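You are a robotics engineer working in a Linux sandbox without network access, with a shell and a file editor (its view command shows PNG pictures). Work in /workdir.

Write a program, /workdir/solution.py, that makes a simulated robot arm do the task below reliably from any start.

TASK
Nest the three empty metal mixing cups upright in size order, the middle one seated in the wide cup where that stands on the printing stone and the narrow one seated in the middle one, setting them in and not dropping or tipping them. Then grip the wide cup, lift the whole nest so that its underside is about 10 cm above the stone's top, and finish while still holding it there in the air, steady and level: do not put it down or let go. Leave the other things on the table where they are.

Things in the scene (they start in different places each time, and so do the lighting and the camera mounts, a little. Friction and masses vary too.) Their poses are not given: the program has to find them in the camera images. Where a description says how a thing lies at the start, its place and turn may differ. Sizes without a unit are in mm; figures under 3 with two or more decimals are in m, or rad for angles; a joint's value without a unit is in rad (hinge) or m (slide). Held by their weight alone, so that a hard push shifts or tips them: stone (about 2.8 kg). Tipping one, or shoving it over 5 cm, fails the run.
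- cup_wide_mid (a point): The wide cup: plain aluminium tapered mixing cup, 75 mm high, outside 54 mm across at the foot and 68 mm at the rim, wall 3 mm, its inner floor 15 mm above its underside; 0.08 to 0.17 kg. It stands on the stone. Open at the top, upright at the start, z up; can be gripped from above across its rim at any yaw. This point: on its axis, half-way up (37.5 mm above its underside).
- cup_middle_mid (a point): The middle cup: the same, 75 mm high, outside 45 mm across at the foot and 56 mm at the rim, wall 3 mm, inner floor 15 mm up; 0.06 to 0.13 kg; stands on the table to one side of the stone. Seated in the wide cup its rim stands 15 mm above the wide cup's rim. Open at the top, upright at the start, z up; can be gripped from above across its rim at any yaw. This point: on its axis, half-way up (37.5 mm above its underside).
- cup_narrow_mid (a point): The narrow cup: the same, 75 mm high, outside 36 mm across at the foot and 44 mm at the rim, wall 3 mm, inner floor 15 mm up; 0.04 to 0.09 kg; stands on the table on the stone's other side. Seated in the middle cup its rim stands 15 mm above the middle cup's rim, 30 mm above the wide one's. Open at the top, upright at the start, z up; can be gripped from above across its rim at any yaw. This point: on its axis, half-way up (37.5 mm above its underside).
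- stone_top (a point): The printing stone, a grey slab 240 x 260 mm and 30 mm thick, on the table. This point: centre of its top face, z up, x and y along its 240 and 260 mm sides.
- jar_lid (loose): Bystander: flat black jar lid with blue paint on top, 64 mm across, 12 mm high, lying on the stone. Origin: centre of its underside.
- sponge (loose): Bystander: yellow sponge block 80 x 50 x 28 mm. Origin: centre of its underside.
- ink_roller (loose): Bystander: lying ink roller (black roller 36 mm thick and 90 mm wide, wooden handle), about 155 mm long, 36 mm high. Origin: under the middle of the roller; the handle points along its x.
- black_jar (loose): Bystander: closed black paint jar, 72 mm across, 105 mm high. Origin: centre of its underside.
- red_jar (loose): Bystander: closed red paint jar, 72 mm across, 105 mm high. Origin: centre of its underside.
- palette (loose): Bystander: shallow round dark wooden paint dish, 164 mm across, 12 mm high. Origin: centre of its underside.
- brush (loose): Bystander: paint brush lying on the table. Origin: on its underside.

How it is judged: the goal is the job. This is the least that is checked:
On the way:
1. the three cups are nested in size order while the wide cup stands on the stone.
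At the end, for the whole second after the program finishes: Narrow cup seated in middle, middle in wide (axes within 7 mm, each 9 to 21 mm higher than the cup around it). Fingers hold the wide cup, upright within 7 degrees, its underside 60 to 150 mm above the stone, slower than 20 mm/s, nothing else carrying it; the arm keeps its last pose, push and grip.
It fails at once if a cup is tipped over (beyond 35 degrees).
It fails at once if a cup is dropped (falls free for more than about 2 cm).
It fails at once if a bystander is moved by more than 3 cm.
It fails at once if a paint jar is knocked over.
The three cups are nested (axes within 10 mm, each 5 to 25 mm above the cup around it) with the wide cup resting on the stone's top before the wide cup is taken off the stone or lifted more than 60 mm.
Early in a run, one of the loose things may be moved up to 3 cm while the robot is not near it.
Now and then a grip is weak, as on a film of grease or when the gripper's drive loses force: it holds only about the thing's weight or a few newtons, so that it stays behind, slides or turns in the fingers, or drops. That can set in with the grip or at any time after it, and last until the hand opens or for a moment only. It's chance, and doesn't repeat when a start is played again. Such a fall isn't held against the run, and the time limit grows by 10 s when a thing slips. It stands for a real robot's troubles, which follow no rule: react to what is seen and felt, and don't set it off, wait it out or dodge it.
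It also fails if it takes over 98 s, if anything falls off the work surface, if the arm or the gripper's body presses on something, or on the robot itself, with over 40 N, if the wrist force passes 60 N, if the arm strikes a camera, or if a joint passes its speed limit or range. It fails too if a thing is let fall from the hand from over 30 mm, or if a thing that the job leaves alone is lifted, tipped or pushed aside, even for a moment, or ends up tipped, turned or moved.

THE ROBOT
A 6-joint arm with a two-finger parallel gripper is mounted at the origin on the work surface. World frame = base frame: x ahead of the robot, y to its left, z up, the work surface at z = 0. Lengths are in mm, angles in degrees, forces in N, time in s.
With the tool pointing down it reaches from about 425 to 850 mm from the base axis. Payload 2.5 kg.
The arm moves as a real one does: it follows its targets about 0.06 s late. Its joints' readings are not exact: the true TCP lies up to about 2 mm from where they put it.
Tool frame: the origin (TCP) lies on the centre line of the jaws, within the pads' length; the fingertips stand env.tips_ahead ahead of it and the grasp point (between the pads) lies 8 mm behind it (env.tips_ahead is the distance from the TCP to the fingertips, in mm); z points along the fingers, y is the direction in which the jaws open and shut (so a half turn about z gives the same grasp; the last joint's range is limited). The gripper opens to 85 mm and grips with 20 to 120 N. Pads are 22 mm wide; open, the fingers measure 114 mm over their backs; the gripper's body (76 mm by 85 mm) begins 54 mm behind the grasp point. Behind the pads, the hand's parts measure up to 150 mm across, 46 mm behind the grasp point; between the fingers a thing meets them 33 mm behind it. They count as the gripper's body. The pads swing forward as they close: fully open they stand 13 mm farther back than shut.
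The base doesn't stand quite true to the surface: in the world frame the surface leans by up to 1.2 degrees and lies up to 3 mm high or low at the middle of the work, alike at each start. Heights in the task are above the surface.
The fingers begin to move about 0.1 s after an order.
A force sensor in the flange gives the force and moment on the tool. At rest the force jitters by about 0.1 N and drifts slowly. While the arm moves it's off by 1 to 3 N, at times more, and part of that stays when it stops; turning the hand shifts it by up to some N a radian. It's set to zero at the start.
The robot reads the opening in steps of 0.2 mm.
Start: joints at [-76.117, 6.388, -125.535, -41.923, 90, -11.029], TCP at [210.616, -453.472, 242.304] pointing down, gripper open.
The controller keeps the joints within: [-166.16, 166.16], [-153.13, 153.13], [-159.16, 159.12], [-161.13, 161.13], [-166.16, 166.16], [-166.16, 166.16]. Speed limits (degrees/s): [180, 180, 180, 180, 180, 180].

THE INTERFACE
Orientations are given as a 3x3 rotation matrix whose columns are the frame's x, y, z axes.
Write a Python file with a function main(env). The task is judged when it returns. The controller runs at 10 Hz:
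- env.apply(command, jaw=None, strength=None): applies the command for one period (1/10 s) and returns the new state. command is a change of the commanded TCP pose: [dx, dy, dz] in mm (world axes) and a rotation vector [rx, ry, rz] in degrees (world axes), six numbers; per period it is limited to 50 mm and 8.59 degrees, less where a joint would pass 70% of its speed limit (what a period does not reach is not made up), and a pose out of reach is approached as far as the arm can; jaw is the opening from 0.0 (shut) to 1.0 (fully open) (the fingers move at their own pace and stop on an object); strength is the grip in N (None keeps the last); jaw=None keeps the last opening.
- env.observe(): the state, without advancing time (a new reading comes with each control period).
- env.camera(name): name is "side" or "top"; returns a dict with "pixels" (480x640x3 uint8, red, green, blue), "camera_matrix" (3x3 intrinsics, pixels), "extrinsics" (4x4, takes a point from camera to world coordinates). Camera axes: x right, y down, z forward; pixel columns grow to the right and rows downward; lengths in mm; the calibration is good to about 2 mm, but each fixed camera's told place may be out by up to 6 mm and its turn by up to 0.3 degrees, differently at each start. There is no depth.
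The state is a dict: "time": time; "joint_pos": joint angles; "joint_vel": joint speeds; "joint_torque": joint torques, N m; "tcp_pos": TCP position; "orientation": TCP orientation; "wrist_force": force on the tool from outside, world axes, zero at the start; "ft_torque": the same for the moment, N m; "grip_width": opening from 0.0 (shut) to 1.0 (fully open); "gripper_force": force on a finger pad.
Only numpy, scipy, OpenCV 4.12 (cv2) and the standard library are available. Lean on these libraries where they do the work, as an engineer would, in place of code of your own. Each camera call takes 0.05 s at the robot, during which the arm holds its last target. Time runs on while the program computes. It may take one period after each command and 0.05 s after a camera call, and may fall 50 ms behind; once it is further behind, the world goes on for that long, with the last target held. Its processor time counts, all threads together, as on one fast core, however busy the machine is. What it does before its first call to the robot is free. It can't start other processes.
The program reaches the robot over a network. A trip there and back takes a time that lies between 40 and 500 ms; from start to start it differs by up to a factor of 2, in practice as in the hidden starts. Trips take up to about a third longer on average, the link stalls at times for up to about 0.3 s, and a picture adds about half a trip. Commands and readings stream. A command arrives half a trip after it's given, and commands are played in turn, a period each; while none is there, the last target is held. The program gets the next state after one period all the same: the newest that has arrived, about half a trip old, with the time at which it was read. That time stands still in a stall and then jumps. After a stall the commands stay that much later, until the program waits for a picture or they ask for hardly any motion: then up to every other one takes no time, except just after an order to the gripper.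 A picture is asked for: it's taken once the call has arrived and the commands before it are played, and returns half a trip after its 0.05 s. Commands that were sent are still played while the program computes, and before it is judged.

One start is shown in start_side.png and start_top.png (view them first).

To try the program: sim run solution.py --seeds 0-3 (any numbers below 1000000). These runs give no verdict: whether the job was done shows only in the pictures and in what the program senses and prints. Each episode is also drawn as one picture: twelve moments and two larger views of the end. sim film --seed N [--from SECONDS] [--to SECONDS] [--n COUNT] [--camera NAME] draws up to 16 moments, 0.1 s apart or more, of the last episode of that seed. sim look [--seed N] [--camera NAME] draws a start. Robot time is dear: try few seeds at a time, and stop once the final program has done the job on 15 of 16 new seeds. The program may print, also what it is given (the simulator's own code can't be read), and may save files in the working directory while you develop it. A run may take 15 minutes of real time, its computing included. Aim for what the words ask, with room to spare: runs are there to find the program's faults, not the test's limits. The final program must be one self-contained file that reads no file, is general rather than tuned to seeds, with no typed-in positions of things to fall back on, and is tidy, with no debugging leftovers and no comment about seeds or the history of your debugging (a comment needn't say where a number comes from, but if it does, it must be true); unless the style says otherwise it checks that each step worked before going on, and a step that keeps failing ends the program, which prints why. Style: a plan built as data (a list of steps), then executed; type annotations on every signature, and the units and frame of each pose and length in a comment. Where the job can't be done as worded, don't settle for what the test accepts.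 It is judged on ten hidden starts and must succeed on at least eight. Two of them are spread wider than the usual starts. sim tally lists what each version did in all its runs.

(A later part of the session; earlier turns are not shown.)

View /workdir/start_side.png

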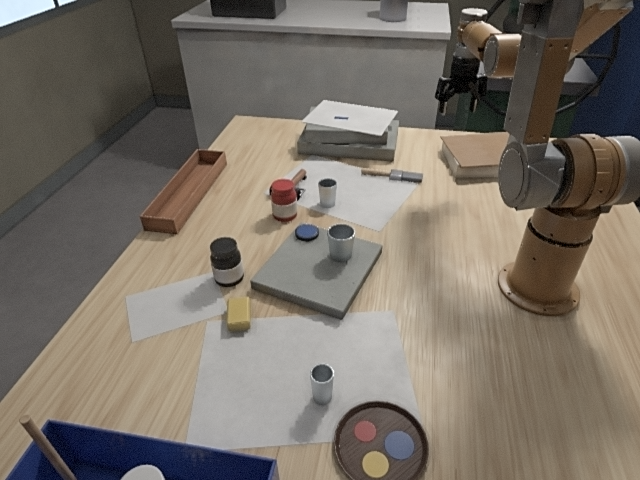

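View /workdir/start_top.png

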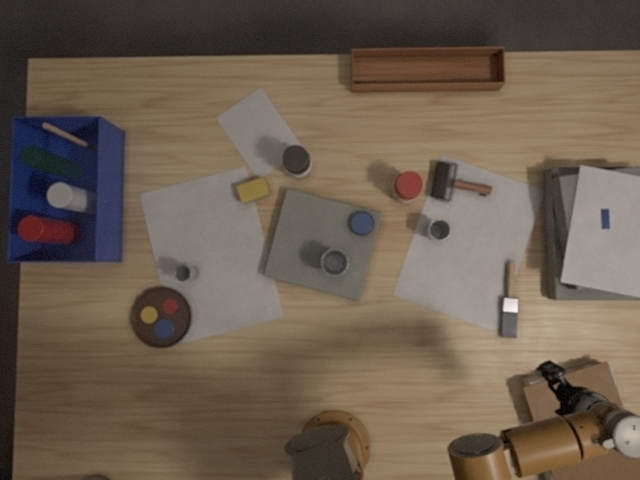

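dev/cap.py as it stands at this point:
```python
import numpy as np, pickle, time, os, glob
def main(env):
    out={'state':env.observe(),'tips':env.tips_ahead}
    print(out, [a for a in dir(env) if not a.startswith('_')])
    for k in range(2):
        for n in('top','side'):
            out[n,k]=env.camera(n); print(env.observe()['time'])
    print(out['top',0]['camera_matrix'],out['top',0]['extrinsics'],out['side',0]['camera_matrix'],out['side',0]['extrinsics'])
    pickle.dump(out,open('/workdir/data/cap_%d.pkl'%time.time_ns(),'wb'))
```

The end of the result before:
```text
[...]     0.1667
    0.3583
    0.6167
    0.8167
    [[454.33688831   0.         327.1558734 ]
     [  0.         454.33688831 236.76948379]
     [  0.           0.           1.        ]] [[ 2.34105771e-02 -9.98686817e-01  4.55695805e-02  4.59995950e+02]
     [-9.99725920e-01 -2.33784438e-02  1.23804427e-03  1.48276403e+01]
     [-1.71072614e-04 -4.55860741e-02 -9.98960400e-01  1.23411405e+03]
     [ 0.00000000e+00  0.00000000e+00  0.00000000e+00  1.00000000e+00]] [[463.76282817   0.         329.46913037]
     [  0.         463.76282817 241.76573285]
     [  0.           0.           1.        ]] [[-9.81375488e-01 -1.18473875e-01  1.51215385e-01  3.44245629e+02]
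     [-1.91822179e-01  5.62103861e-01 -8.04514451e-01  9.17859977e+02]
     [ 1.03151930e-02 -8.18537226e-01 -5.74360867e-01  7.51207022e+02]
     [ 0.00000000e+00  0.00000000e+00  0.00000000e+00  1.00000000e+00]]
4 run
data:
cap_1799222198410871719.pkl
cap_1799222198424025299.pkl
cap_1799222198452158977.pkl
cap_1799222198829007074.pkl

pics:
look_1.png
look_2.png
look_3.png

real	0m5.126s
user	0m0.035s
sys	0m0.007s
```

```bash
cd /workdir; sim run dev/cap.py --seeds 4-15 | grep -c ran; cat > dev/view.py <<'E'
import pickle,glob,cv2,numpy as np
fs=sorted(glob.glob('data/cap_*.pkl'))
ims=[pickle.load(open(f,'rb'))['top',0]['pixels'][90:390,90:570,::-1] for f in fs]
cv2.imwrite('pics/tops.png',np.vstack([np.hstack(ims[i:i+4]) for i in range(0,16,4)]))
ims=[pickle.load(open(f,'rb'))['side',0]['pixels'][130:480,130:500,::-1] for f in fs]
cv2.imwrite('pics/sides.png',np.vstack([np.hstack(ims[i:i+4]) for i in range(0,16,4)]))
E
python3 dev/view.py
```

View /workdir/pics/tops.png

View /workdir/pics/sides.png

```text
12
```

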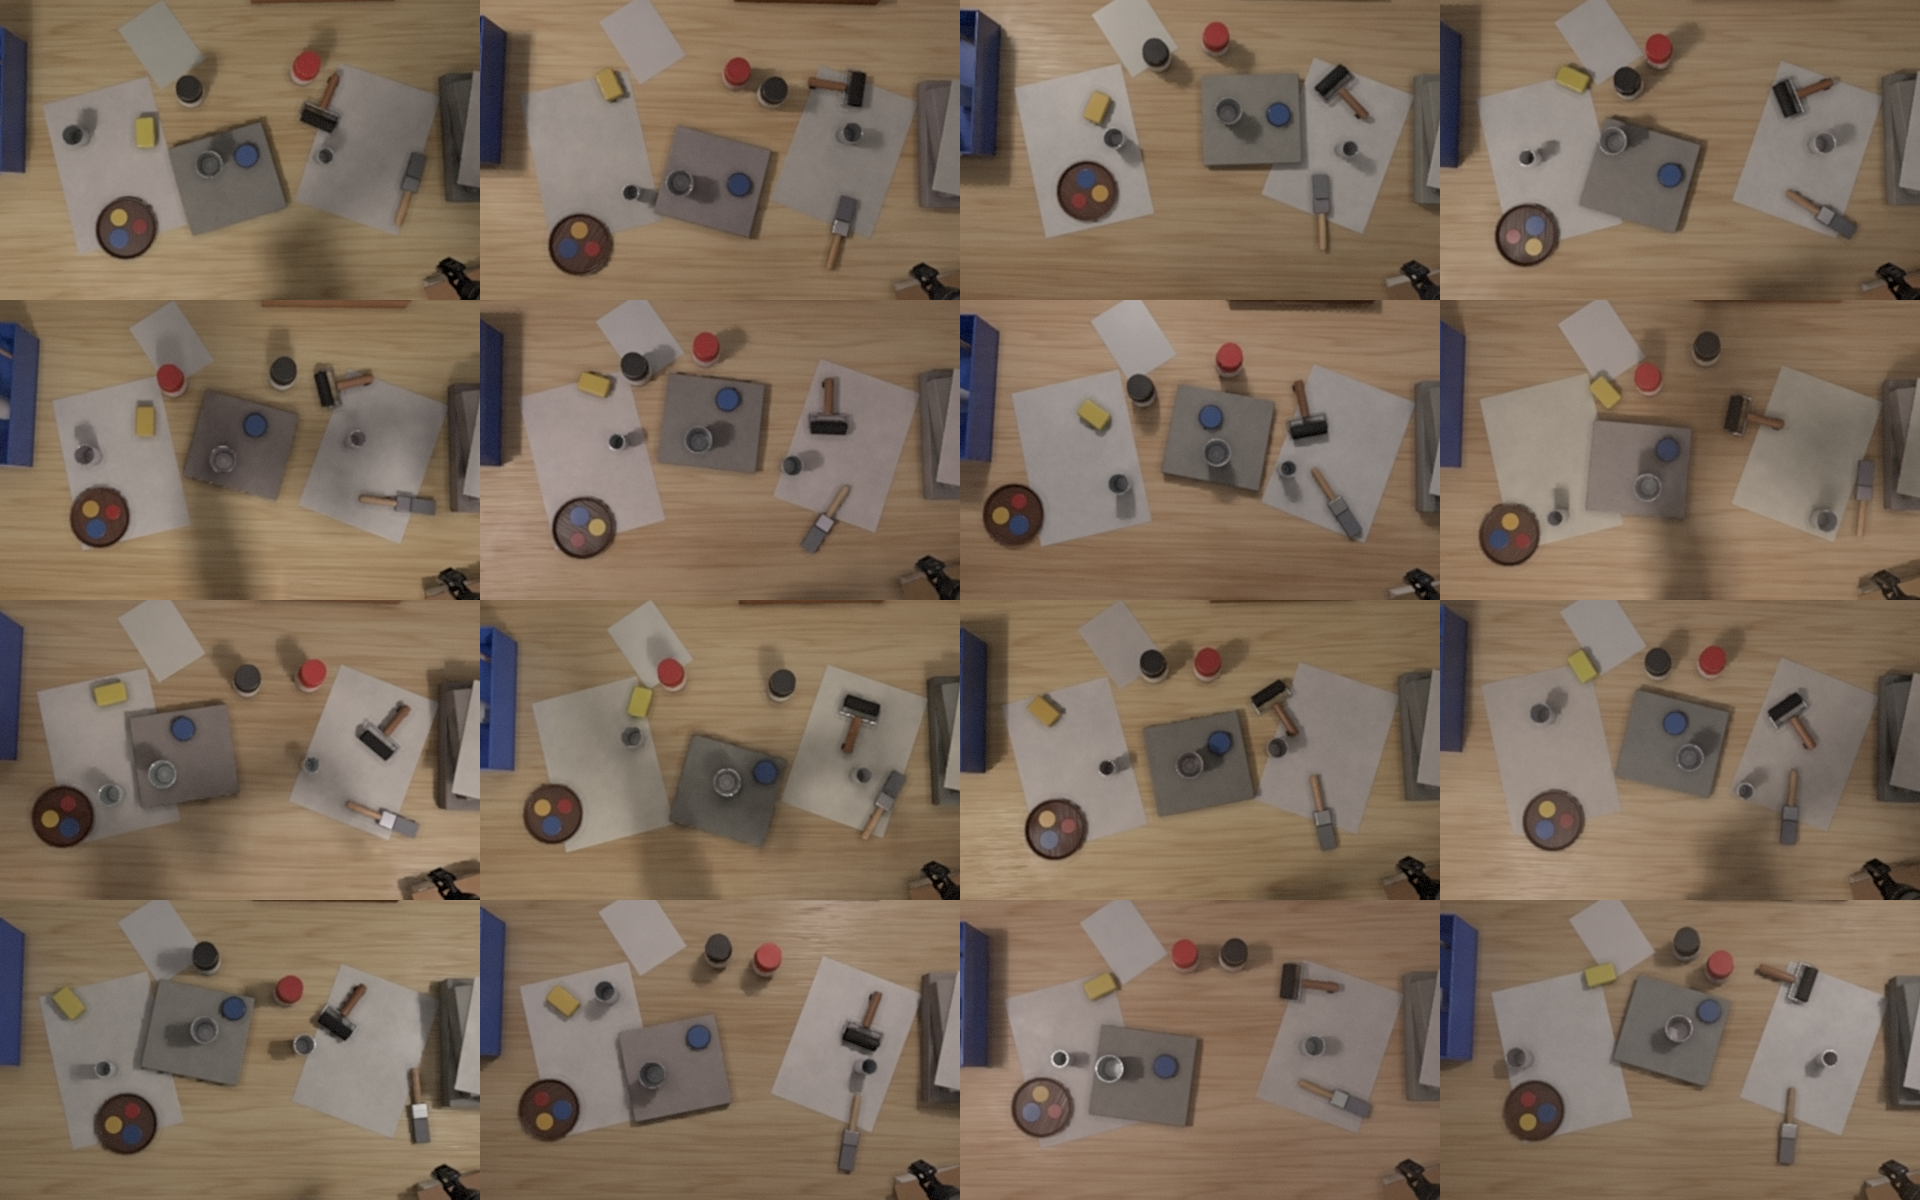

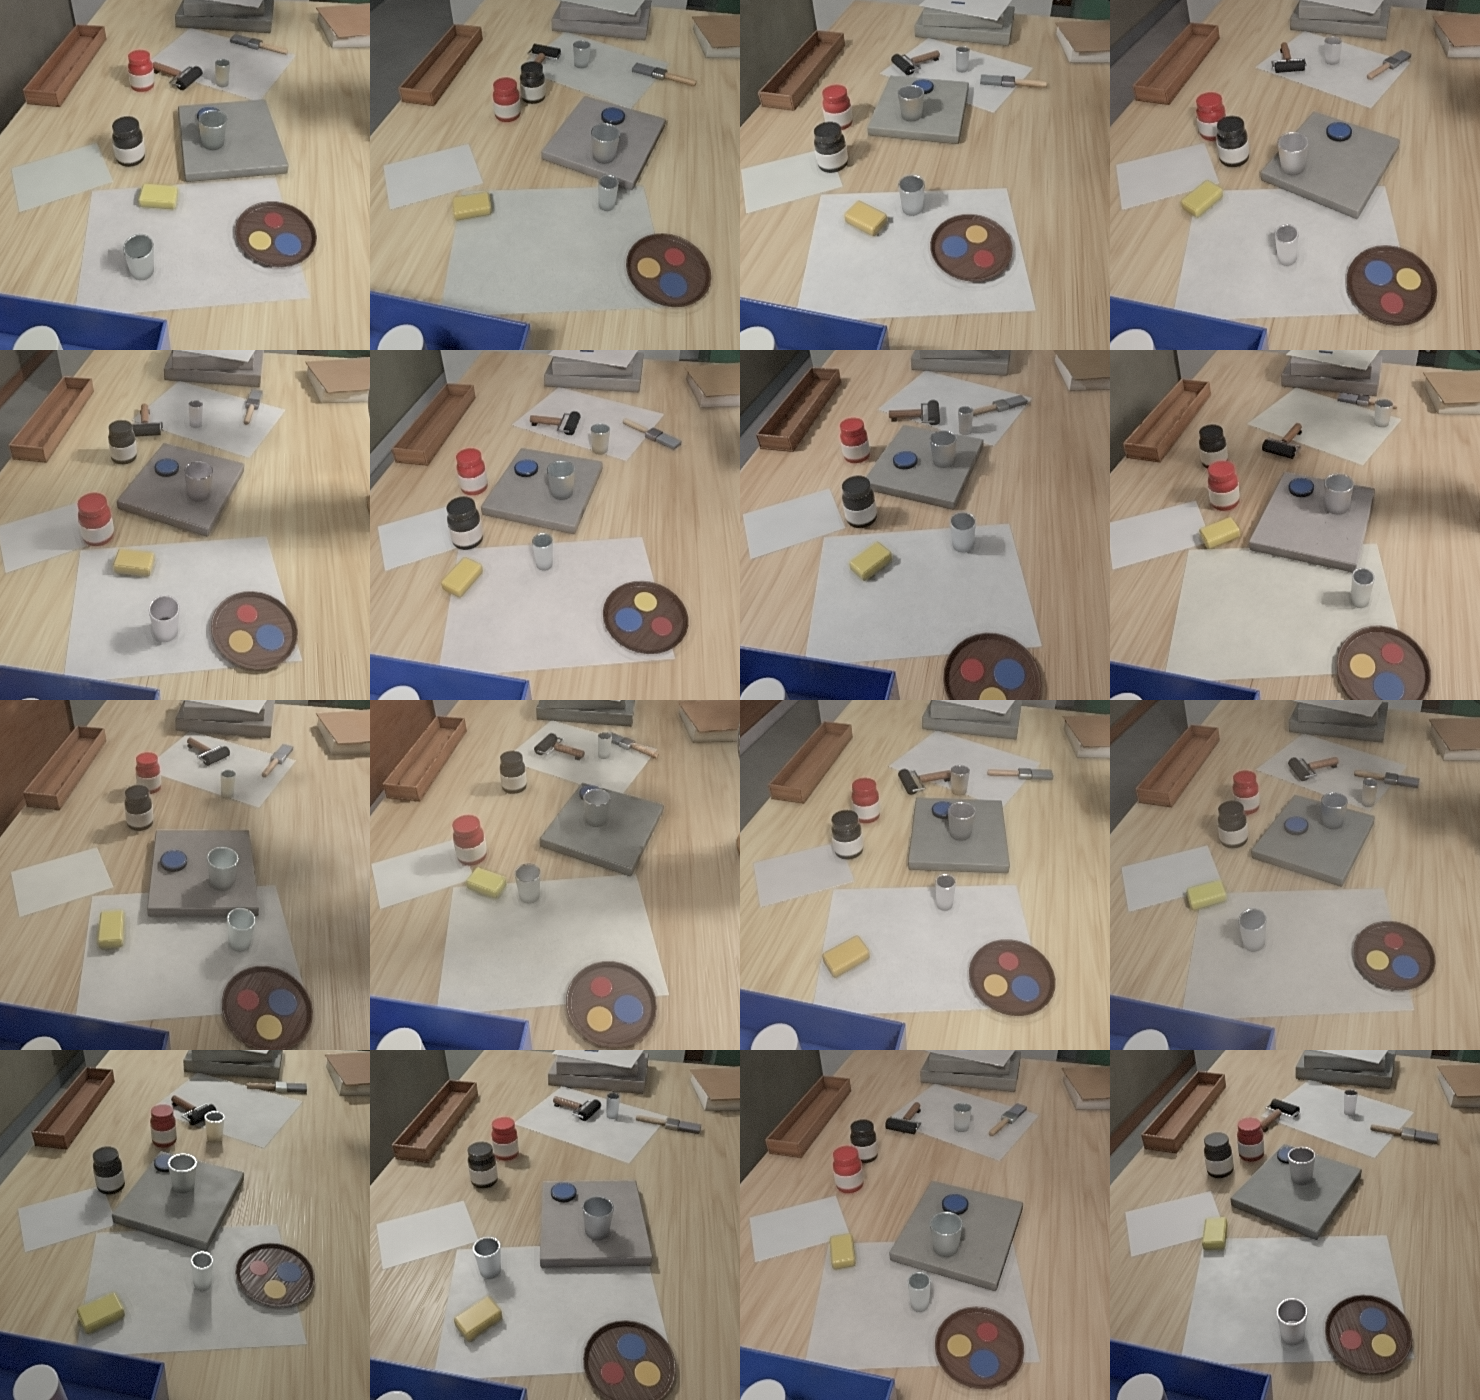

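```bash
cd /workdir; cat > dev/zoom.py <<'E'
import pickle,glob,cv2,numpy as np
fs=sorted(glob.glob('data/cap_*.pkl'))
P=[[(73,134),(209,164),(325,156)],[(631,192),(680,182),(852,133)],[(1114,138),(1229,111),(1350,149)],[(1527,157),(1613,141),(1824,143)],
[(85,455),(223,459),(356,438)],[(616,441),(699,439),(792,465)],[(1118,484),(1217,452),(1288,468)],[(1555,517),(1648,487),(1826,520)],
[(110,794),(162,773),(311,765)],[(631,737),(727,782),(863,776)],[(1106,767),(1189,765),(1277,747)],[(1540,713),(1690,757),(1746,791)],
[(103,1069),(204,1029),(304,1045)],[(604,992),(651,1075),(869,1067)],[(1060,1058),(1109,1068),(1314,1046)],[(1517,1057),(1679,1028),(1830,1058)]]
rows=[];G=[]
for i,f in enumerate(fs):
    d=pickle.load(open(f,'rb')); t=d['top',0]; s=d['side',0]; row=[];g=[]
    for j,(u,v) in enumerate(P[i]):
        u=u%480+90; v=v%300+90
        T=t['extrinsics']; r=T[:3,:3]@np.linalg.inv(t['camera_matrix'])@[u,v,1]; z=105 if j==1 else 75
        p=T[:3,3]+r*(z-T[2,3])/r[2]; g.append(p)
        q=s['camera_matrix']@(np.linalg.inv(s['extrinsics'])@[p[0],p[1],z-35,1])[:3]; q=q[:2]/q[2]
        row+= [cv2.resize(cv2.getRectSubPix(t['pixels'],(50,50),(float(u),float(v))),None,fx=5,fy=5,interpolation=cv2.INTER_CUBIC),cv2.resize(cv2.getRectSubPix(s['pixels'],(50,50),tuple(map(float,q))),None,fx=5,fy=5,interpolation=cv2.INTER_CUBIC)]
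    rows.append(np.hstack(row)); G.append(g); print(i,np.round(g).tolist())
pickle.dump(G,open('data/gt.pk','wb'))
cv2.imwrite('pics/z0.png',cv2.convertScaleAbs(np.vstack(rows[4:10])[...,::-1],alpha=1.3))
cv2.imwrite('pics/z1.png',cv2.convertScaleAbs(np.vstack(rows[10:16])[...,::-1],alpha=1.3))
print((d['top',0]['pixels'].astype(float)-d['top',1]['pixels']).std(),(d['side',0]['pixels'].astype(float)-d['side',1]['pixels']).std())
E
python3 dev/zoom.py
```

View /workdir/pics/z0.png

View /workdir/pics/z1.png

```text
0 [[567.0, 421.0, 75.0], [483.0, 74.0, 105.0], [498.0, -220.0, 75.0]]
1 [[415.0, 208.0, 75.0], [442.0, 84.0, 105.0], [574.0, -358.0, 75.0]]
2 [[530.0, 229.0, 75.0], [603.0, -61.0, 105.0], [516.0, -374.0, 75.0]]
3 [[510.0, 364.0, 75.0], [546.0, 147.0, 105.0], [540.0, -378.0, 75.0]]
4 [[510.0, 401.0, 75.0], [502.0, 47.0, 105.0], [562.0, -290.0, 75.0]]
5 [[539.0, 248.0, 75.0], [538.0, 39.0, 105.0], [472.0, -194.0, 75.0]]
6 [[430.0, 209.0, 75.0], [515.0, -34.0, 105.0], [482.0, -214.0, 75.0]]
7 [[356.0, 293.0, 75.0], [434.0, 60.0, 105.0], [355.0, -386.0, 75.0]]
8 [[401.0, 297.0, 75.0], [456.0, 166.0, 105.0], [485.0, -207.0, 75.0]]
9 [[555.0, 233.0, 75.0], [438.0, -12.0, 105.0], [451.0, -360.0, 75.0]]
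10 [[493.0, 231.0, 75.0], [491.0, 20.0, 105.0], [533.0, -206.0, 75.0]]
11 [[586.0, 342.0, 75.0], [483.0, -42.0, 105.0], [400.0, -189.0, 75.0]]
12 [[471.0, 331.0, 75.0], [570.0, 78.0, 105.0], [535.0, -174.0, 75.0]]
13 [[641.0, 285.0, 75.0], [434.0, 156.0, 105.0], [466.0, -393.0, 75.0]]
14 [[508.0, 356.0, 75.0], [481.0, 225.0, 105.0], [532.0, -293.0, 75.0]]
15 [[486.0, 424.0, 75.0], [564.0, 13.0, 105.0], [497.0, -374.0, 75.0]]
2.4587510800065515 3.3353777931657818
```

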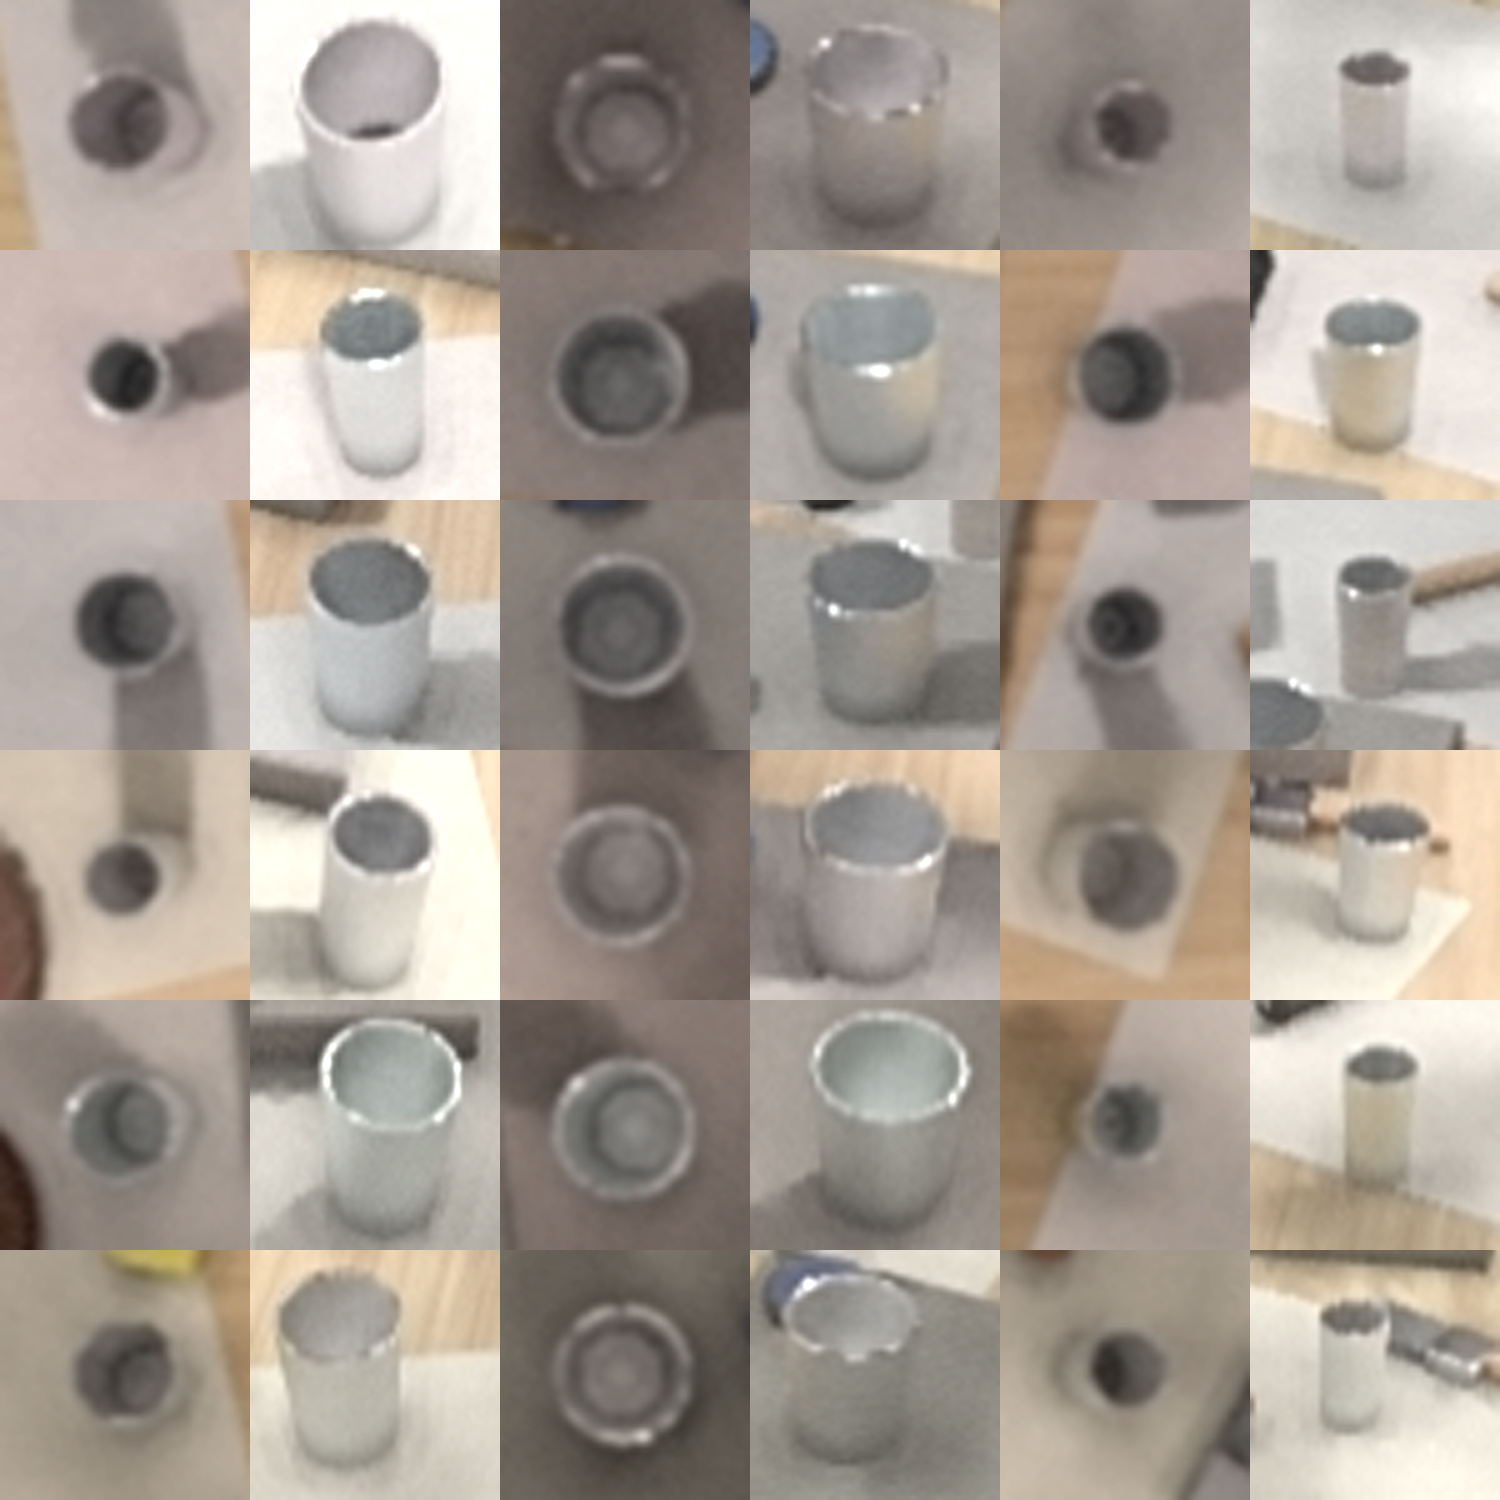

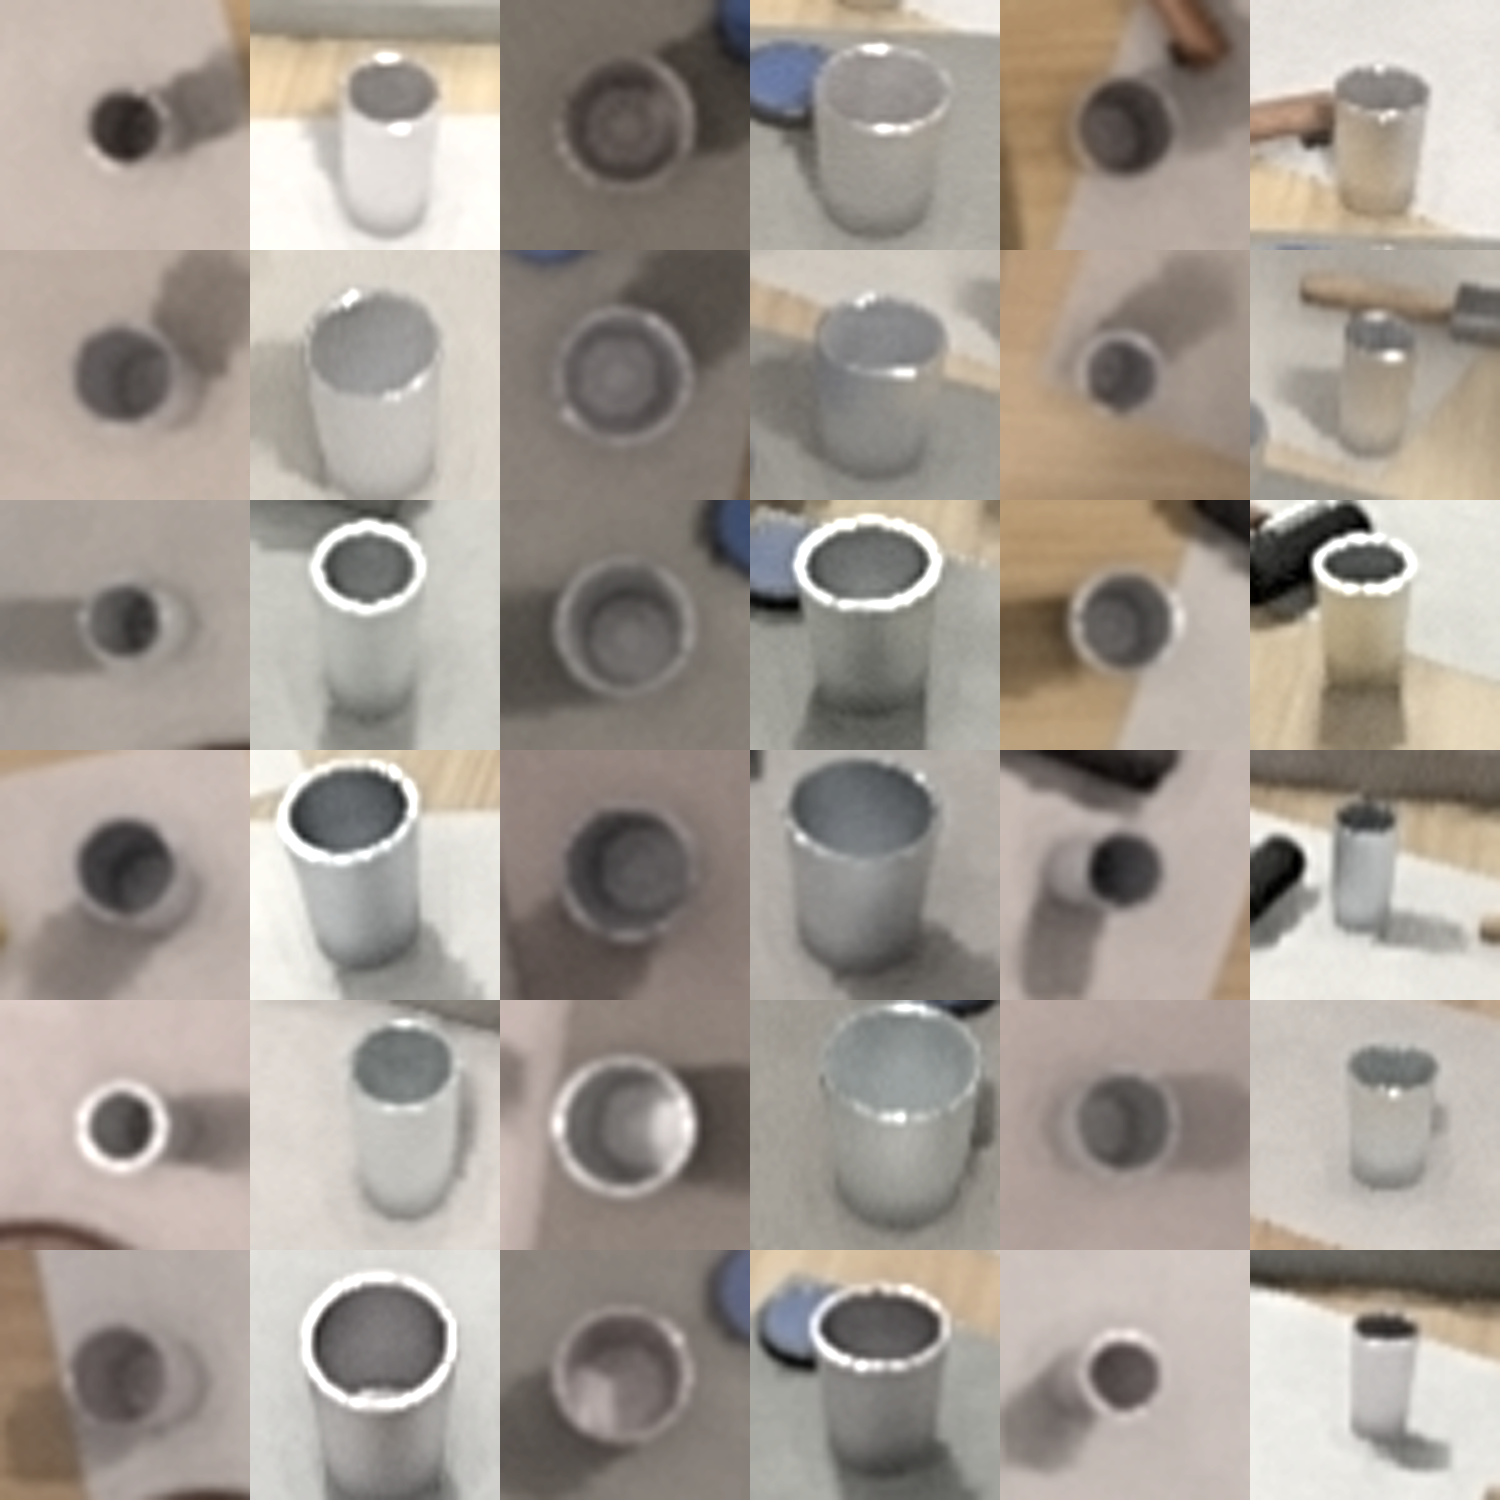

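```bash
cd /workdir; cat > dev/det.py <<'E'
import pickle,glob,cv2,numpy as np,time
from scipy import ndimage
ANG=np.linspace(0,2*np.pi,36,endpoint=False); RING=np.stack([np.cos(ANG),np.sin(ANG),0*ANG],1)
class View:
    def __init__(s,shots):
        s.rgb=np.mean([q['pixels'] for q in shots],0).astype(np.float32)
        s.K=shots[0]['camera_matrix']; s.T=shots[0]['extrinsics']
        s.log=np.log(s.rgb.mean(2)+10)
        s.P=s.K@np.linalg.inv(s.T)[:3]
        b=cv2.GaussianBlur(s.rgb,(0,0),1.5)
        s.sat=(b.max(2)-b.min(2))/(b.max(2)+20)
    def proj(s,p):
        q=p@s.P[:,:3].T+s.P[:,3]; return q[...,:2]/q[...,2:]
    def samp(s,im,uv):
        return ndimage.map_coordinates(im,[uv[...,1],uv[...,0]],order=1,mode='nearest')
def ring(v,C,R):
    c0=C.mean(0)
    e=v.proj(c0+RING*(R-3))-v.proj(c0); t=np.roll(e,-1,0)-np.roll(e,1,0); n=np.stack([t[:,1],-t[:,0]],1); n/=np.linalg.norm(n,axis=1)[:,None]; n*=np.sign((n*e).sum(1))[:,None]
    uv=v.proj(C[:,None]+RING*(R-3))
    d=v.samp(v.log,uv+.7*n)-v.samp(v.log,uv-.9*n)
    return d
def sc(d): return np.tanh(d/.12).mean(1)
def grid(c,h,st):
    a=np.arange(-h,h+1e-6,st); X,Y=np.meshgrid(a,a); return c+np.stack([X.ravel(),Y.ravel(),0*X.ravel()],1)
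def refine(v,c,R,h):
    G=grid(c,h,1.);s=sc(ring(v,G,R)); G=grid(G[s.argmax()],1.5,.25); s=sc(ring(v,G,R)); return G[s.argmax()],s.max()
def cands(v,R,z,n=8):
    st=2.; X,Y=np.meshgrid(np.arange(230,860,st),np.arange(-600,600,st),indexing='ij')
    uv=v.proj(np.stack([X,Y,0*X+z],-1)).astype(np.float32)
    im=cv2.remap(v.log,uv,None,cv2.INTER_LINEAR); sat=cv2.remap(v.sat,uv,None,cv2.INTER_LINEAR)
    S=0
    for a in RING[::2]:
        sh=lambda r: cv2.warpAffine(im,np.array([[1,0,a[1]*r/st],[0,1,a[0]*r/st]]),im.shape[::-1],flags=cv2.INTER_LINEAR|cv2.WARP_INVERSE_MAP,borderMode=cv2.BORDER_REPLICATE)
        S=S+np.tanh((sh(R-1.3)-sh(R-5.3))/.12)/18
    pk=np.argwhere((S==ndimage.maximum_filter(S,9))&(S>.25)); pk=pk[np.argsort(-S[tuple(pk.T)])][:n]
    return [(np.array([X[i,j],Y[i,j],z]),sat[i,j]) for i,j in pk]
if __name__=='__main__':
  fs=sorted(glob.glob('data/cap_*.pkl')); GT=pickle.load(open('data/gt.pk','rb'))
  for i,f in enumerate(fs):
    d=pickle.load(open(f,'rb')); t=View([d['top',0]]); s=View([d['side',0]]); t0=time.time()
    print('---',i)
    for R,z in((34,105),(28,75),(22,75)):
        o=[]
        for c,sat in cands(t,R,z):
            p,a=refine(t,c,R,2); q,b=refine(s,p,R,18)
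            g=min(np.linalg.norm(p[:2]-g[:2]) for g in GT[i])<8
            o.append((a+b,'%s(%d,%d) %.2f %.2f s%.2f d(%.1f,%.1f)'%('*' if g else ' ',p[0],p[1],a,b,sat,*(q-p)[:2])))
        print(R,' | '.join(x[1] for x in sorted(o)[::-1][:3]))
  print(time.time()-t0)
E
python3 dev/det.py
```

```text
--- 0
34  (679,127) 0.91 0.88 s0.09 d(5.2,-7.5) | *(482,76) 0.93 0.83 s0.06 d(3.8,-5.5) |  (671,121) 0.68 0.88 s0.09 d(14.0,-2.0)
28 *(565,423) 0.99 0.98 s0.04 d(4.8,-4.2) |  (561,399) 0.67 0.98 s0.07 d(8.5,19.5) |  (498,-211) 0.64 0.59 s0.07 d(4.5,-6.5)
22 *(499,-220) 0.99 0.99 s0.06 d(5.8,-9.0) |  (560,414) 0.81 0.50 s0.05 d(8.0,-4.5) |  (600,-179) 0.85 0.44 s0.10 d(-17.0,-8.8)
--- 1
34  (683,-153) 0.93 0.87 s0.09 d(-1.2,4.0) | *(441,86) 0.94 0.76 s0.05 d(2.2,7.0) |  (660,-369) 0.68 0.42 s0.11 d(-14.2,-6.0)
28 *(577,-358) 0.99 0.99 s0.04 d(1.2,5.8) |  (569,-338) 0.72 0.99 s0.06 d(9.0,-14.0) | *(413,201) 0.73 0.36 s0.05 d(-1.2,10.8)
22 *(415,211) 1.00 0.94 s0.04 d(0.8,8.0) |  (415,197) 0.81 0.78 s0.06 d(0.8,19.5) |  (703,-260) 0.75 0.84 s0.42 d(8.2,-17.8)
--- 2
34 *(605,-58) 0.95 0.96 s0.05 d(0.2,-1.2) |  (739,123) 0.70 0.84 s0.07 d(15.8,6.8) |  (597,-183) 0.94 0.49 s0.39 d(19.5,11.5)
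28 *(531,233) 0.99 1.00 s0.04 d(-1.0,4.5) |  (524,219) 0.64 1.00 s0.06 d(5.8,17.8) |  (515,-359) 0.59 0.60 s0.06 d(0.8,-7.5)
22 *(519,-372) 1.00 1.00 s0.04 d(-1.2,-8.0) | *(529,226) 0.84 0.52 s0.05 d(-7.8,6.8) |  (670,-301) 0.77 0.53 s0.08 d(16.0,10.2)
--- 3
34  (701,117) 0.82 0.94 s0.07 d(-10.8,6.2) |  (690,112) 0.58 0.94 s0.07 d(0.2,11.0) | *(547,150) 0.88 0.56 s0.07 d(-6.5,6.0)
28 *(540,-378) 0.97 0.79 s0.08 d(-3.2,9.5) | *(546,148) 0.85 0.36 s0.07 d(-4.5,-19.5) |  (707,130) 0.67 0.45 s0.07 d(1.2,19.5)
22 *(509,365) 1.00 0.98 s0.07 d(-8.8,6.2) | *(540,-372) 0.78 0.70 s0.08 d(1.5,5.5) | *(534,-383) 0.75 0.70 s0.08 d(7.5,16.8)
--- 4
34  (736,-103) 0.76 0.63 s0.08 d(-1.0,-2.0) |  (721,-98) 0.60 0.63 s0.09 d(14.5,-7.2) |  (701,181) 0.64 0.54 s0.55 d(10.2,9.0)
28 *(510,404) 0.98 0.99 s0.09 d(-2.0,2.2) |  (710,-200) 0.64 0.57 s0.10 d(-4.0,-19.5) |  (413,370) 0.59 0.23 s0.34 d(-10.2,19.0)
22 *(561,-294) 0.97 1.00 s0.09 d(1.0,-0.5) |  (719,-201) 0.84 0.49 s0.10 d(-4.8,-16.5) |  (689,-207) 0.64 0.46 s0.10 d(9.5,-18.5)
--- 5
34  (730,203) 0.81 0.91 s0.07 d(-2.0,4.5) | *(537,43) 0.90 0.56 s0.02 d(3.8,6.2) |  (636,-32) 0.93 0.13 s0.40 d(-8.5,16.2)
28 *(470,-194) 0.98 0.99 s0.02 d(3.8,2.2) |  (470,-182) 0.68 0.99 s0.03 d(4.0,-9.8) |  (564,-265) 0.69 0.54 s0.07 d(0.5,19.5)
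22 *(537,248) 1.00 0.93 s0.01 d(-0.8,6.5) |  (568,-261) 0.84 0.77 s0.06 d(-10.2,0.0) | *(470,-189) 0.84 0.72 s0.02 d(-3.2,-3.5)
--- 6
34 *(515,-32) 0.96 0.96 s0.02 d(0.2,4.2) |  (666,159) 0.68 0.66 s0.06 d(7.2,10.8) |  (601,-16) 0.93 0.23 s0.35 d(9.5,-19.5)
28 *(432,210) 0.99 0.99 s0.02 d(-0.8,8.0) | *(476,-209) 0.74 0.52 s0.03 d(-14.0,10.2) |  (570,-241) 0.70 0.49 s0.05 d(16.5,19.5)
22 *(483,-213) 1.00 0.99 s0.02 d(-0.5,2.8) |  (572,-232) 0.79 0.80 s0.06 d(5.5,3.5) |  (557,-240) 0.73 0.78 s0.06 d(19.5,13.8)
--- 7
34 *(433,63) 0.80 0.85 s0.07 d(0.8,3.8) |  (795,-82) 0.88 0.75 s0.17 d(1.0,-4.0) |  (778,-81) 0.62 0.75 s0.17 d(18.2,-5.0)
28 *(352,-388) 0.95 0.99 s0.11 d(-1.8,1.2) |  (805,-93) 0.56 0.52 s0.17 d(-2.2,10.8) |  (364,280) 0.55 0.47 s0.11 d(-2.0,17.5)
22 *(354,293) 0.99 1.00 s0.09 d(1.5,9.0) | *(356,-380) 0.67 0.77 s0.11 d(-13.5,-8.2) |  (343,-388) 0.66 0.77 s0.11 d(-0.2,0.0)
--- 8
34 *(454,166) 0.62 0.75 s0.03 d(-2.5,-2.0) |  (692,-35) 0.59 0.67 s0.08 d(11.2,-11.5) |  (535,-384) 0.57 0.63 s0.10 d(1.5,-2.5)
28 *(399,299) 0.91 0.82 s0.03 d(-3.0,0.5) |  (404,282) 0.63 0.82 s0.04 d(-8.0,16.8) |  (630,-433) 0.68 0.65 s0.36 d(-2.2,-7.5)
22 *(487,-208) 0.93 1.00 s0.04 d(-3.5,-7.5) |  (559,-351) 0.81 0.71 s0.08 d(15.5,11.0) |  (634,-440) 0.81 0.67 s0.38 d(-3.5,-4.0)
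--- 9
34  (694,-158) 0.77 0.69 s0.09 d(12.8,-5.8) |  (685,-151) 0.60 0.55 s0.09 d(17.0,-2.0) |  (712,128) 0.62 0.38 s0.54 d(19.5,10.5)
28 *(556,233) 0.96 0.76 s0.08 d(11.2,1.2) |  (644,-342) 0.77 0.67 s0.11 d(-18.2,15.2) |  (635,-328) 0.73 0.67 s0.12 d(-8.8,5.0)
22 *(453,-360) 0.97 0.99 s0.08 d(14.8,-6.2) |  (455,-339) 0.65 0.89 s0.12 d(12.2,-19.5) |  (646,-328) 0.81 0.68 s0.11 d(-19.5,-1.8)
--- 10
34  (759,109) 0.93 0.87 s0.10 d(-10.8,14.2) | *(492,20) 0.93 0.52 s0.11 d(-5.8,14.5) |  (545,-56) 0.80 0.40 s0.36 d(18.5,-11.8)
28 *(530,-206) 0.99 0.94 s0.11 d(-3.0,16.8) |  (491,220) 0.66 0.35 s0.12 d(-2.5,12.8) |  (768,119) 0.58 0.35 s0.11 d(-4.2,19.2)
22 *(492,231) 1.00 0.99 s0.12 d(-7.5,12.2) | *(528,-200) 0.82 0.74 s0.11 d(7.0,13.8) |  (660,-167) 0.80 0.36 s0.11 d(6.2,14.5)
--- 11
34  (727,47) 0.83 0.81 s0.10 d(-4.2,10.5) | *(482,-40) 0.86 0.74 s0.04 d(-5.0,10.0) |  (568,-2) 0.84 0.24 s0.34 d(-5.2,5.8)
28 *(585,343) 0.98 0.92 s0.07 d(-4.5,11.0) |  (611,-261) 0.70 0.42 s0.10 d(9.0,19.5) |  (402,-574) 0.57 0.24 s0.10 d(0.8,19.5)
22 *(399,-187) 0.98 0.81 s0.06 d(1.0,12.2) |  (604,-258) 0.80 0.48 s0.09 d(19.5,6.0) | *(584,335) 0.71 0.45 s0.07 d(-6.2,11.0)
--- 12
34 *(570,77) 0.79 1.00 s0.04 d(3.2,-3.2) |  (622,6) 0.94 0.67 s0.35 d(17.5,-12.2) |  (762,78) 0.88 0.54 s0.06 d(-0.5,5.2)
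28 *(536,-175) 0.99 1.00 s0.04 d(5.2,-7.5) |  (580,-243) 0.67 0.70 s0.07 d(-12.2,19.5) |  (399,-518) 0.70 0.56 s0.26 d(5.2,16.5)
22 *(473,330) 0.98 1.00 s0.04 d(0.8,0.8) | *(533,-169) 0.89 0.93 s0.04 d(9.2,-12.0) |  (595,-211) 0.85 0.70 s0.25 d(-13.0,5.5)
--- 13
34 *(437,155) 0.93 0.98 s0.03 d(4.8,-2.8) |  (537,-361) 0.64 0.64 s0.10 d(3.8,-13.5) |  (537,-380) 0.63 0.64 s0.10 d(3.5,5.0)
28 *(645,284) 1.00 1.00 s0.02 d(3.5,-1.8) |  (631,269) 0.70 1.00 s0.04 d(17.2,13.2) |  (715,2) 0.64 0.74 s0.23 d(9.2,-6.2)
22 *(468,-392) 1.00 1.00 s0.02 d(6.0,-6.2) |  (512,-389) 0.87 0.42 s0.10 d(-11.8,-4.5) |  (648,291) 0.81 0.44 s0.02 d(-6.5,-11.2)
--- 14
34  (778,-92) 0.81 0.79 s0.16 d(-10.8,-9.8) | *(480,226) 0.86 0.73 s0.04 d(-9.0,-6.2) |  (480,169) 0.61 0.97 s0.13 d(-16.8,-12.2)
28 *(533,-292) 0.97 0.99 s0.05 d(-9.0,-11.5) |  (531,-276) 0.58 0.69 s0.06 d(-5.0,-19.5) |  (680,-230) 0.67 0.49 s0.16 d(-19.5,-7.8)
22 *(507,357) 0.99 1.00 s0.05 d(-9.8,-5.0) |  (505,334) 0.64 1.00 s0.05 d(-8.2,18.0) | *(532,-285) 0.77 0.75 s0.05 d(1.5,-14.5)
--- 15
34 *(565,13) 0.64 1.00 s0.08 d(-5.0,4.8) |  (778,-2) 0.63 0.41 s0.12 d(4.2,15.0) |  (608,-60) 0.80 0.20 s0.22 d(17.2,-7.2)
28 *(486,426) 0.95 1.00 s0.09 d(-4.2,5.2) |  (750,9) 0.55 0.56 s0.15 d(15.8,11.5) |  (470,-332) 0.79 0.27 s0.08 d(18.2,10.5)
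22 *(497,-374) 1.00 1.00 s0.08 d(-4.8,0.8) |  (719,-204) 0.71 0.62 s0.36 d(-9.2,-19.2) |  (409,-581) 0.75 0.50 s0.13 d(-8.5,19.5)
0.22489213943481445
```

```bash
cd /workdir; cat > dev/det2.py <<'E'
from det import *
fs=sorted(glob.glob('data/cap_*.pkl')); GT=pickle.load(open('data/gt.pk','rb'))
np.set_printoptions(linewidth=200,precision=2,suppress=True)
def normals(v,c0,R):
    e=v.proj(c0+RING*R)-v.proj(c0); t=np.roll(e,-1,0)-np.roll(e,1,0); n=np.stack([t[:,1],-t[:,0]],1); n/=np.linalg.norm(n,axis=1)[:,None]; n*=np.sign((n*e).sum(1))[:,None]; return n
def ridge(v,C,R):
    n=normals(v,C.mean(0),R); uv=v.proj(C[:,None]+RING*(R-1.5)); m=v.samp(v.log,uv)
    return np.tanh((m-v.samp(v.log,uv-1.7*n))/.1).mean(1),np.tanh((m-v.samp(v.log,uv+1.7*n))/.1).mean(1)
for i,f in enumerate(fs):
    d=pickle.load(open(f,'rb')); t=View([d['top',0]]); s=View([d['side',0]])
    c=np.array(GT[i][1]); G=grid(c,6,.5); a,b=ridge(t,G,34); k=(a+b).argmax(); p=G[k]
    G2=grid(p,18,.5); a2,b2=ridge(s,G2,34); k2=(a2+b2).argmax(); q=G2[k2]
    prof=[t.samp(t.log,t.proj(p+RING*r)).mean() for r in np.arange(22,42,1.5)]
    print(i,p,np.array([a[k],b[k],a2[k2],b2[k2]]),(q-p)[:2],np.array(prof)-max(prof))
E
python3 dev/det2.py
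```

```text
0 [482.25  76.31 105.  ] [0.98 0.43 0.9  0.39] [ 4. -5.] [-0.43 -0.43 -0.41 -0.36 -0.27 -0.15 -0.04  0.   -0.02 -0.07 -0.13 -0.16 -0.17 -0.15]
1 [440.74  87.07 105.  ] [0.97 0.21 0.85 0.1 ] [3.  6.5] [-0.5  -0.5  -0.49 -0.45 -0.34 -0.2  -0.08 -0.01  0.   -0.03 -0.08 -0.12 -0.12 -0.12]
2 [605.74 -58.16 105.  ] [0.98 0.29 0.97 0.26] [-1.  -0.5] [-0.41 -0.4  -0.4  -0.36 -0.29 -0.18 -0.06  0.   -0.01 -0.05 -0.09 -0.12 -0.11 -0.1 ]
3 [546.97 150.46 105.  ] [0.95 0.62 0.57 0.34] [-7.  6.] [-0.35 -0.33 -0.32 -0.3  -0.24 -0.14 -0.04  0.   -0.04 -0.11 -0.19 -0.24 -0.26 -0.24]
4 [502.42  48.34 105.  ] [0.21 0.74 0.21 0.38] [3. 0.] [-0.17 -0.17 -0.15 -0.12 -0.07 -0.02  0.   -0.02 -0.09 -0.17 -0.23 -0.25 -0.23 -0.22]
5 [537.38  43.36 105.  ] [0.96 0.63 0.49 0.25] [-3.5  5.5] [-0.41 -0.41 -0.4  -0.36 -0.28 -0.15 -0.04  0.   -0.03 -0.1  -0.16 -0.2  -0.2  -0.19]
6 [515.65 -32.84 105.  ] [ 0.99  0.62  0.98 -0.1 ] [-0.5  6. ] [-0.48 -0.48 -0.46 -0.41 -0.32 -0.18 -0.05  0.   -0.03 -0.11 -0.18 -0.22 -0.22 -0.21]
7 [433.31  62.73 105.  ] [0.91 0.71 0.88 0.27] [0.5 4.5] [-0.3  -0.3  -0.29 -0.26 -0.2  -0.1  -0.02  0.   -0.04 -0.11 -0.16 -0.19 -0.19 -0.18]
8 [454.31 165.82 105.  ] [0.79 0.96 0.84 0.97] [-2.5 -2. ] [-0.27 -0.26 -0.24 -0.21 -0.15 -0.07 -0.    0.   -0.07 -0.19 -0.3  -0.34 -0.34 -0.32]
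9 [438.72 -11.25 105.  ] [0.79 0.98 0.21 0.8 ] [12.5 -1. ] [-0.36 -0.37 -0.35 -0.28 -0.18 -0.08  0.   -0.   -0.1  -0.25 -0.39 -0.45 -0.45 -0.44]
10 [492.49  20.54 105.  ] [0.97 0.51 0.68 0.75] [-6.  14.5] [-0.45 -0.45 -0.43 -0.38 -0.29 -0.16 -0.05  0.   -0.02 -0.09 -0.16 -0.2  -0.2  -0.18]
11 [482.2  -40.76 105.  ] [0.95 0.82 0.76 0.09] [-6. 10.] [-0.36 -0.36 -0.35 -0.31 -0.23 -0.12 -0.02  0.   -0.04 -0.12 -0.2  -0.23 -0.22 -0.21]
12 [570.49  77.86 105.  ] [0.91 0.83 1.   1.  ] [ 3. -4.] [-0.35 -0.33 -0.3  -0.26 -0.19 -0.1  -0.02  0.   -0.05 -0.14 -0.21 -0.23 -0.23 -0.22]
13 [437.64 155.31 105.  ] [ 0.96  0.28  0.98 -0.06] [ 4.5 -3.5] [-0.44 -0.43 -0.41 -0.37 -0.29 -0.17 -0.06 -0.    0.   -0.03 -0.07 -0.08 -0.08 -0.07]
14 [481.13 227.32 105.  ] [0.92 0.99 0.8  0.75] [-9.5 -7. ] [-0.47 -0.47 -0.46 -0.4  -0.28 -0.13 -0.02  0.   -0.07 -0.2  -0.34 -0.44 -0.48 -0.47]
15 [565.5   13.03 105.  ] [0.71 0.88 1.   0.96] [-5.  4.] [-0.32 -0.32 -0.3  -0.27 -0.19 -0.09 -0.02  0.   -0.05 -0.14 -0.22 -0.27 -0.29 -0.28]
```

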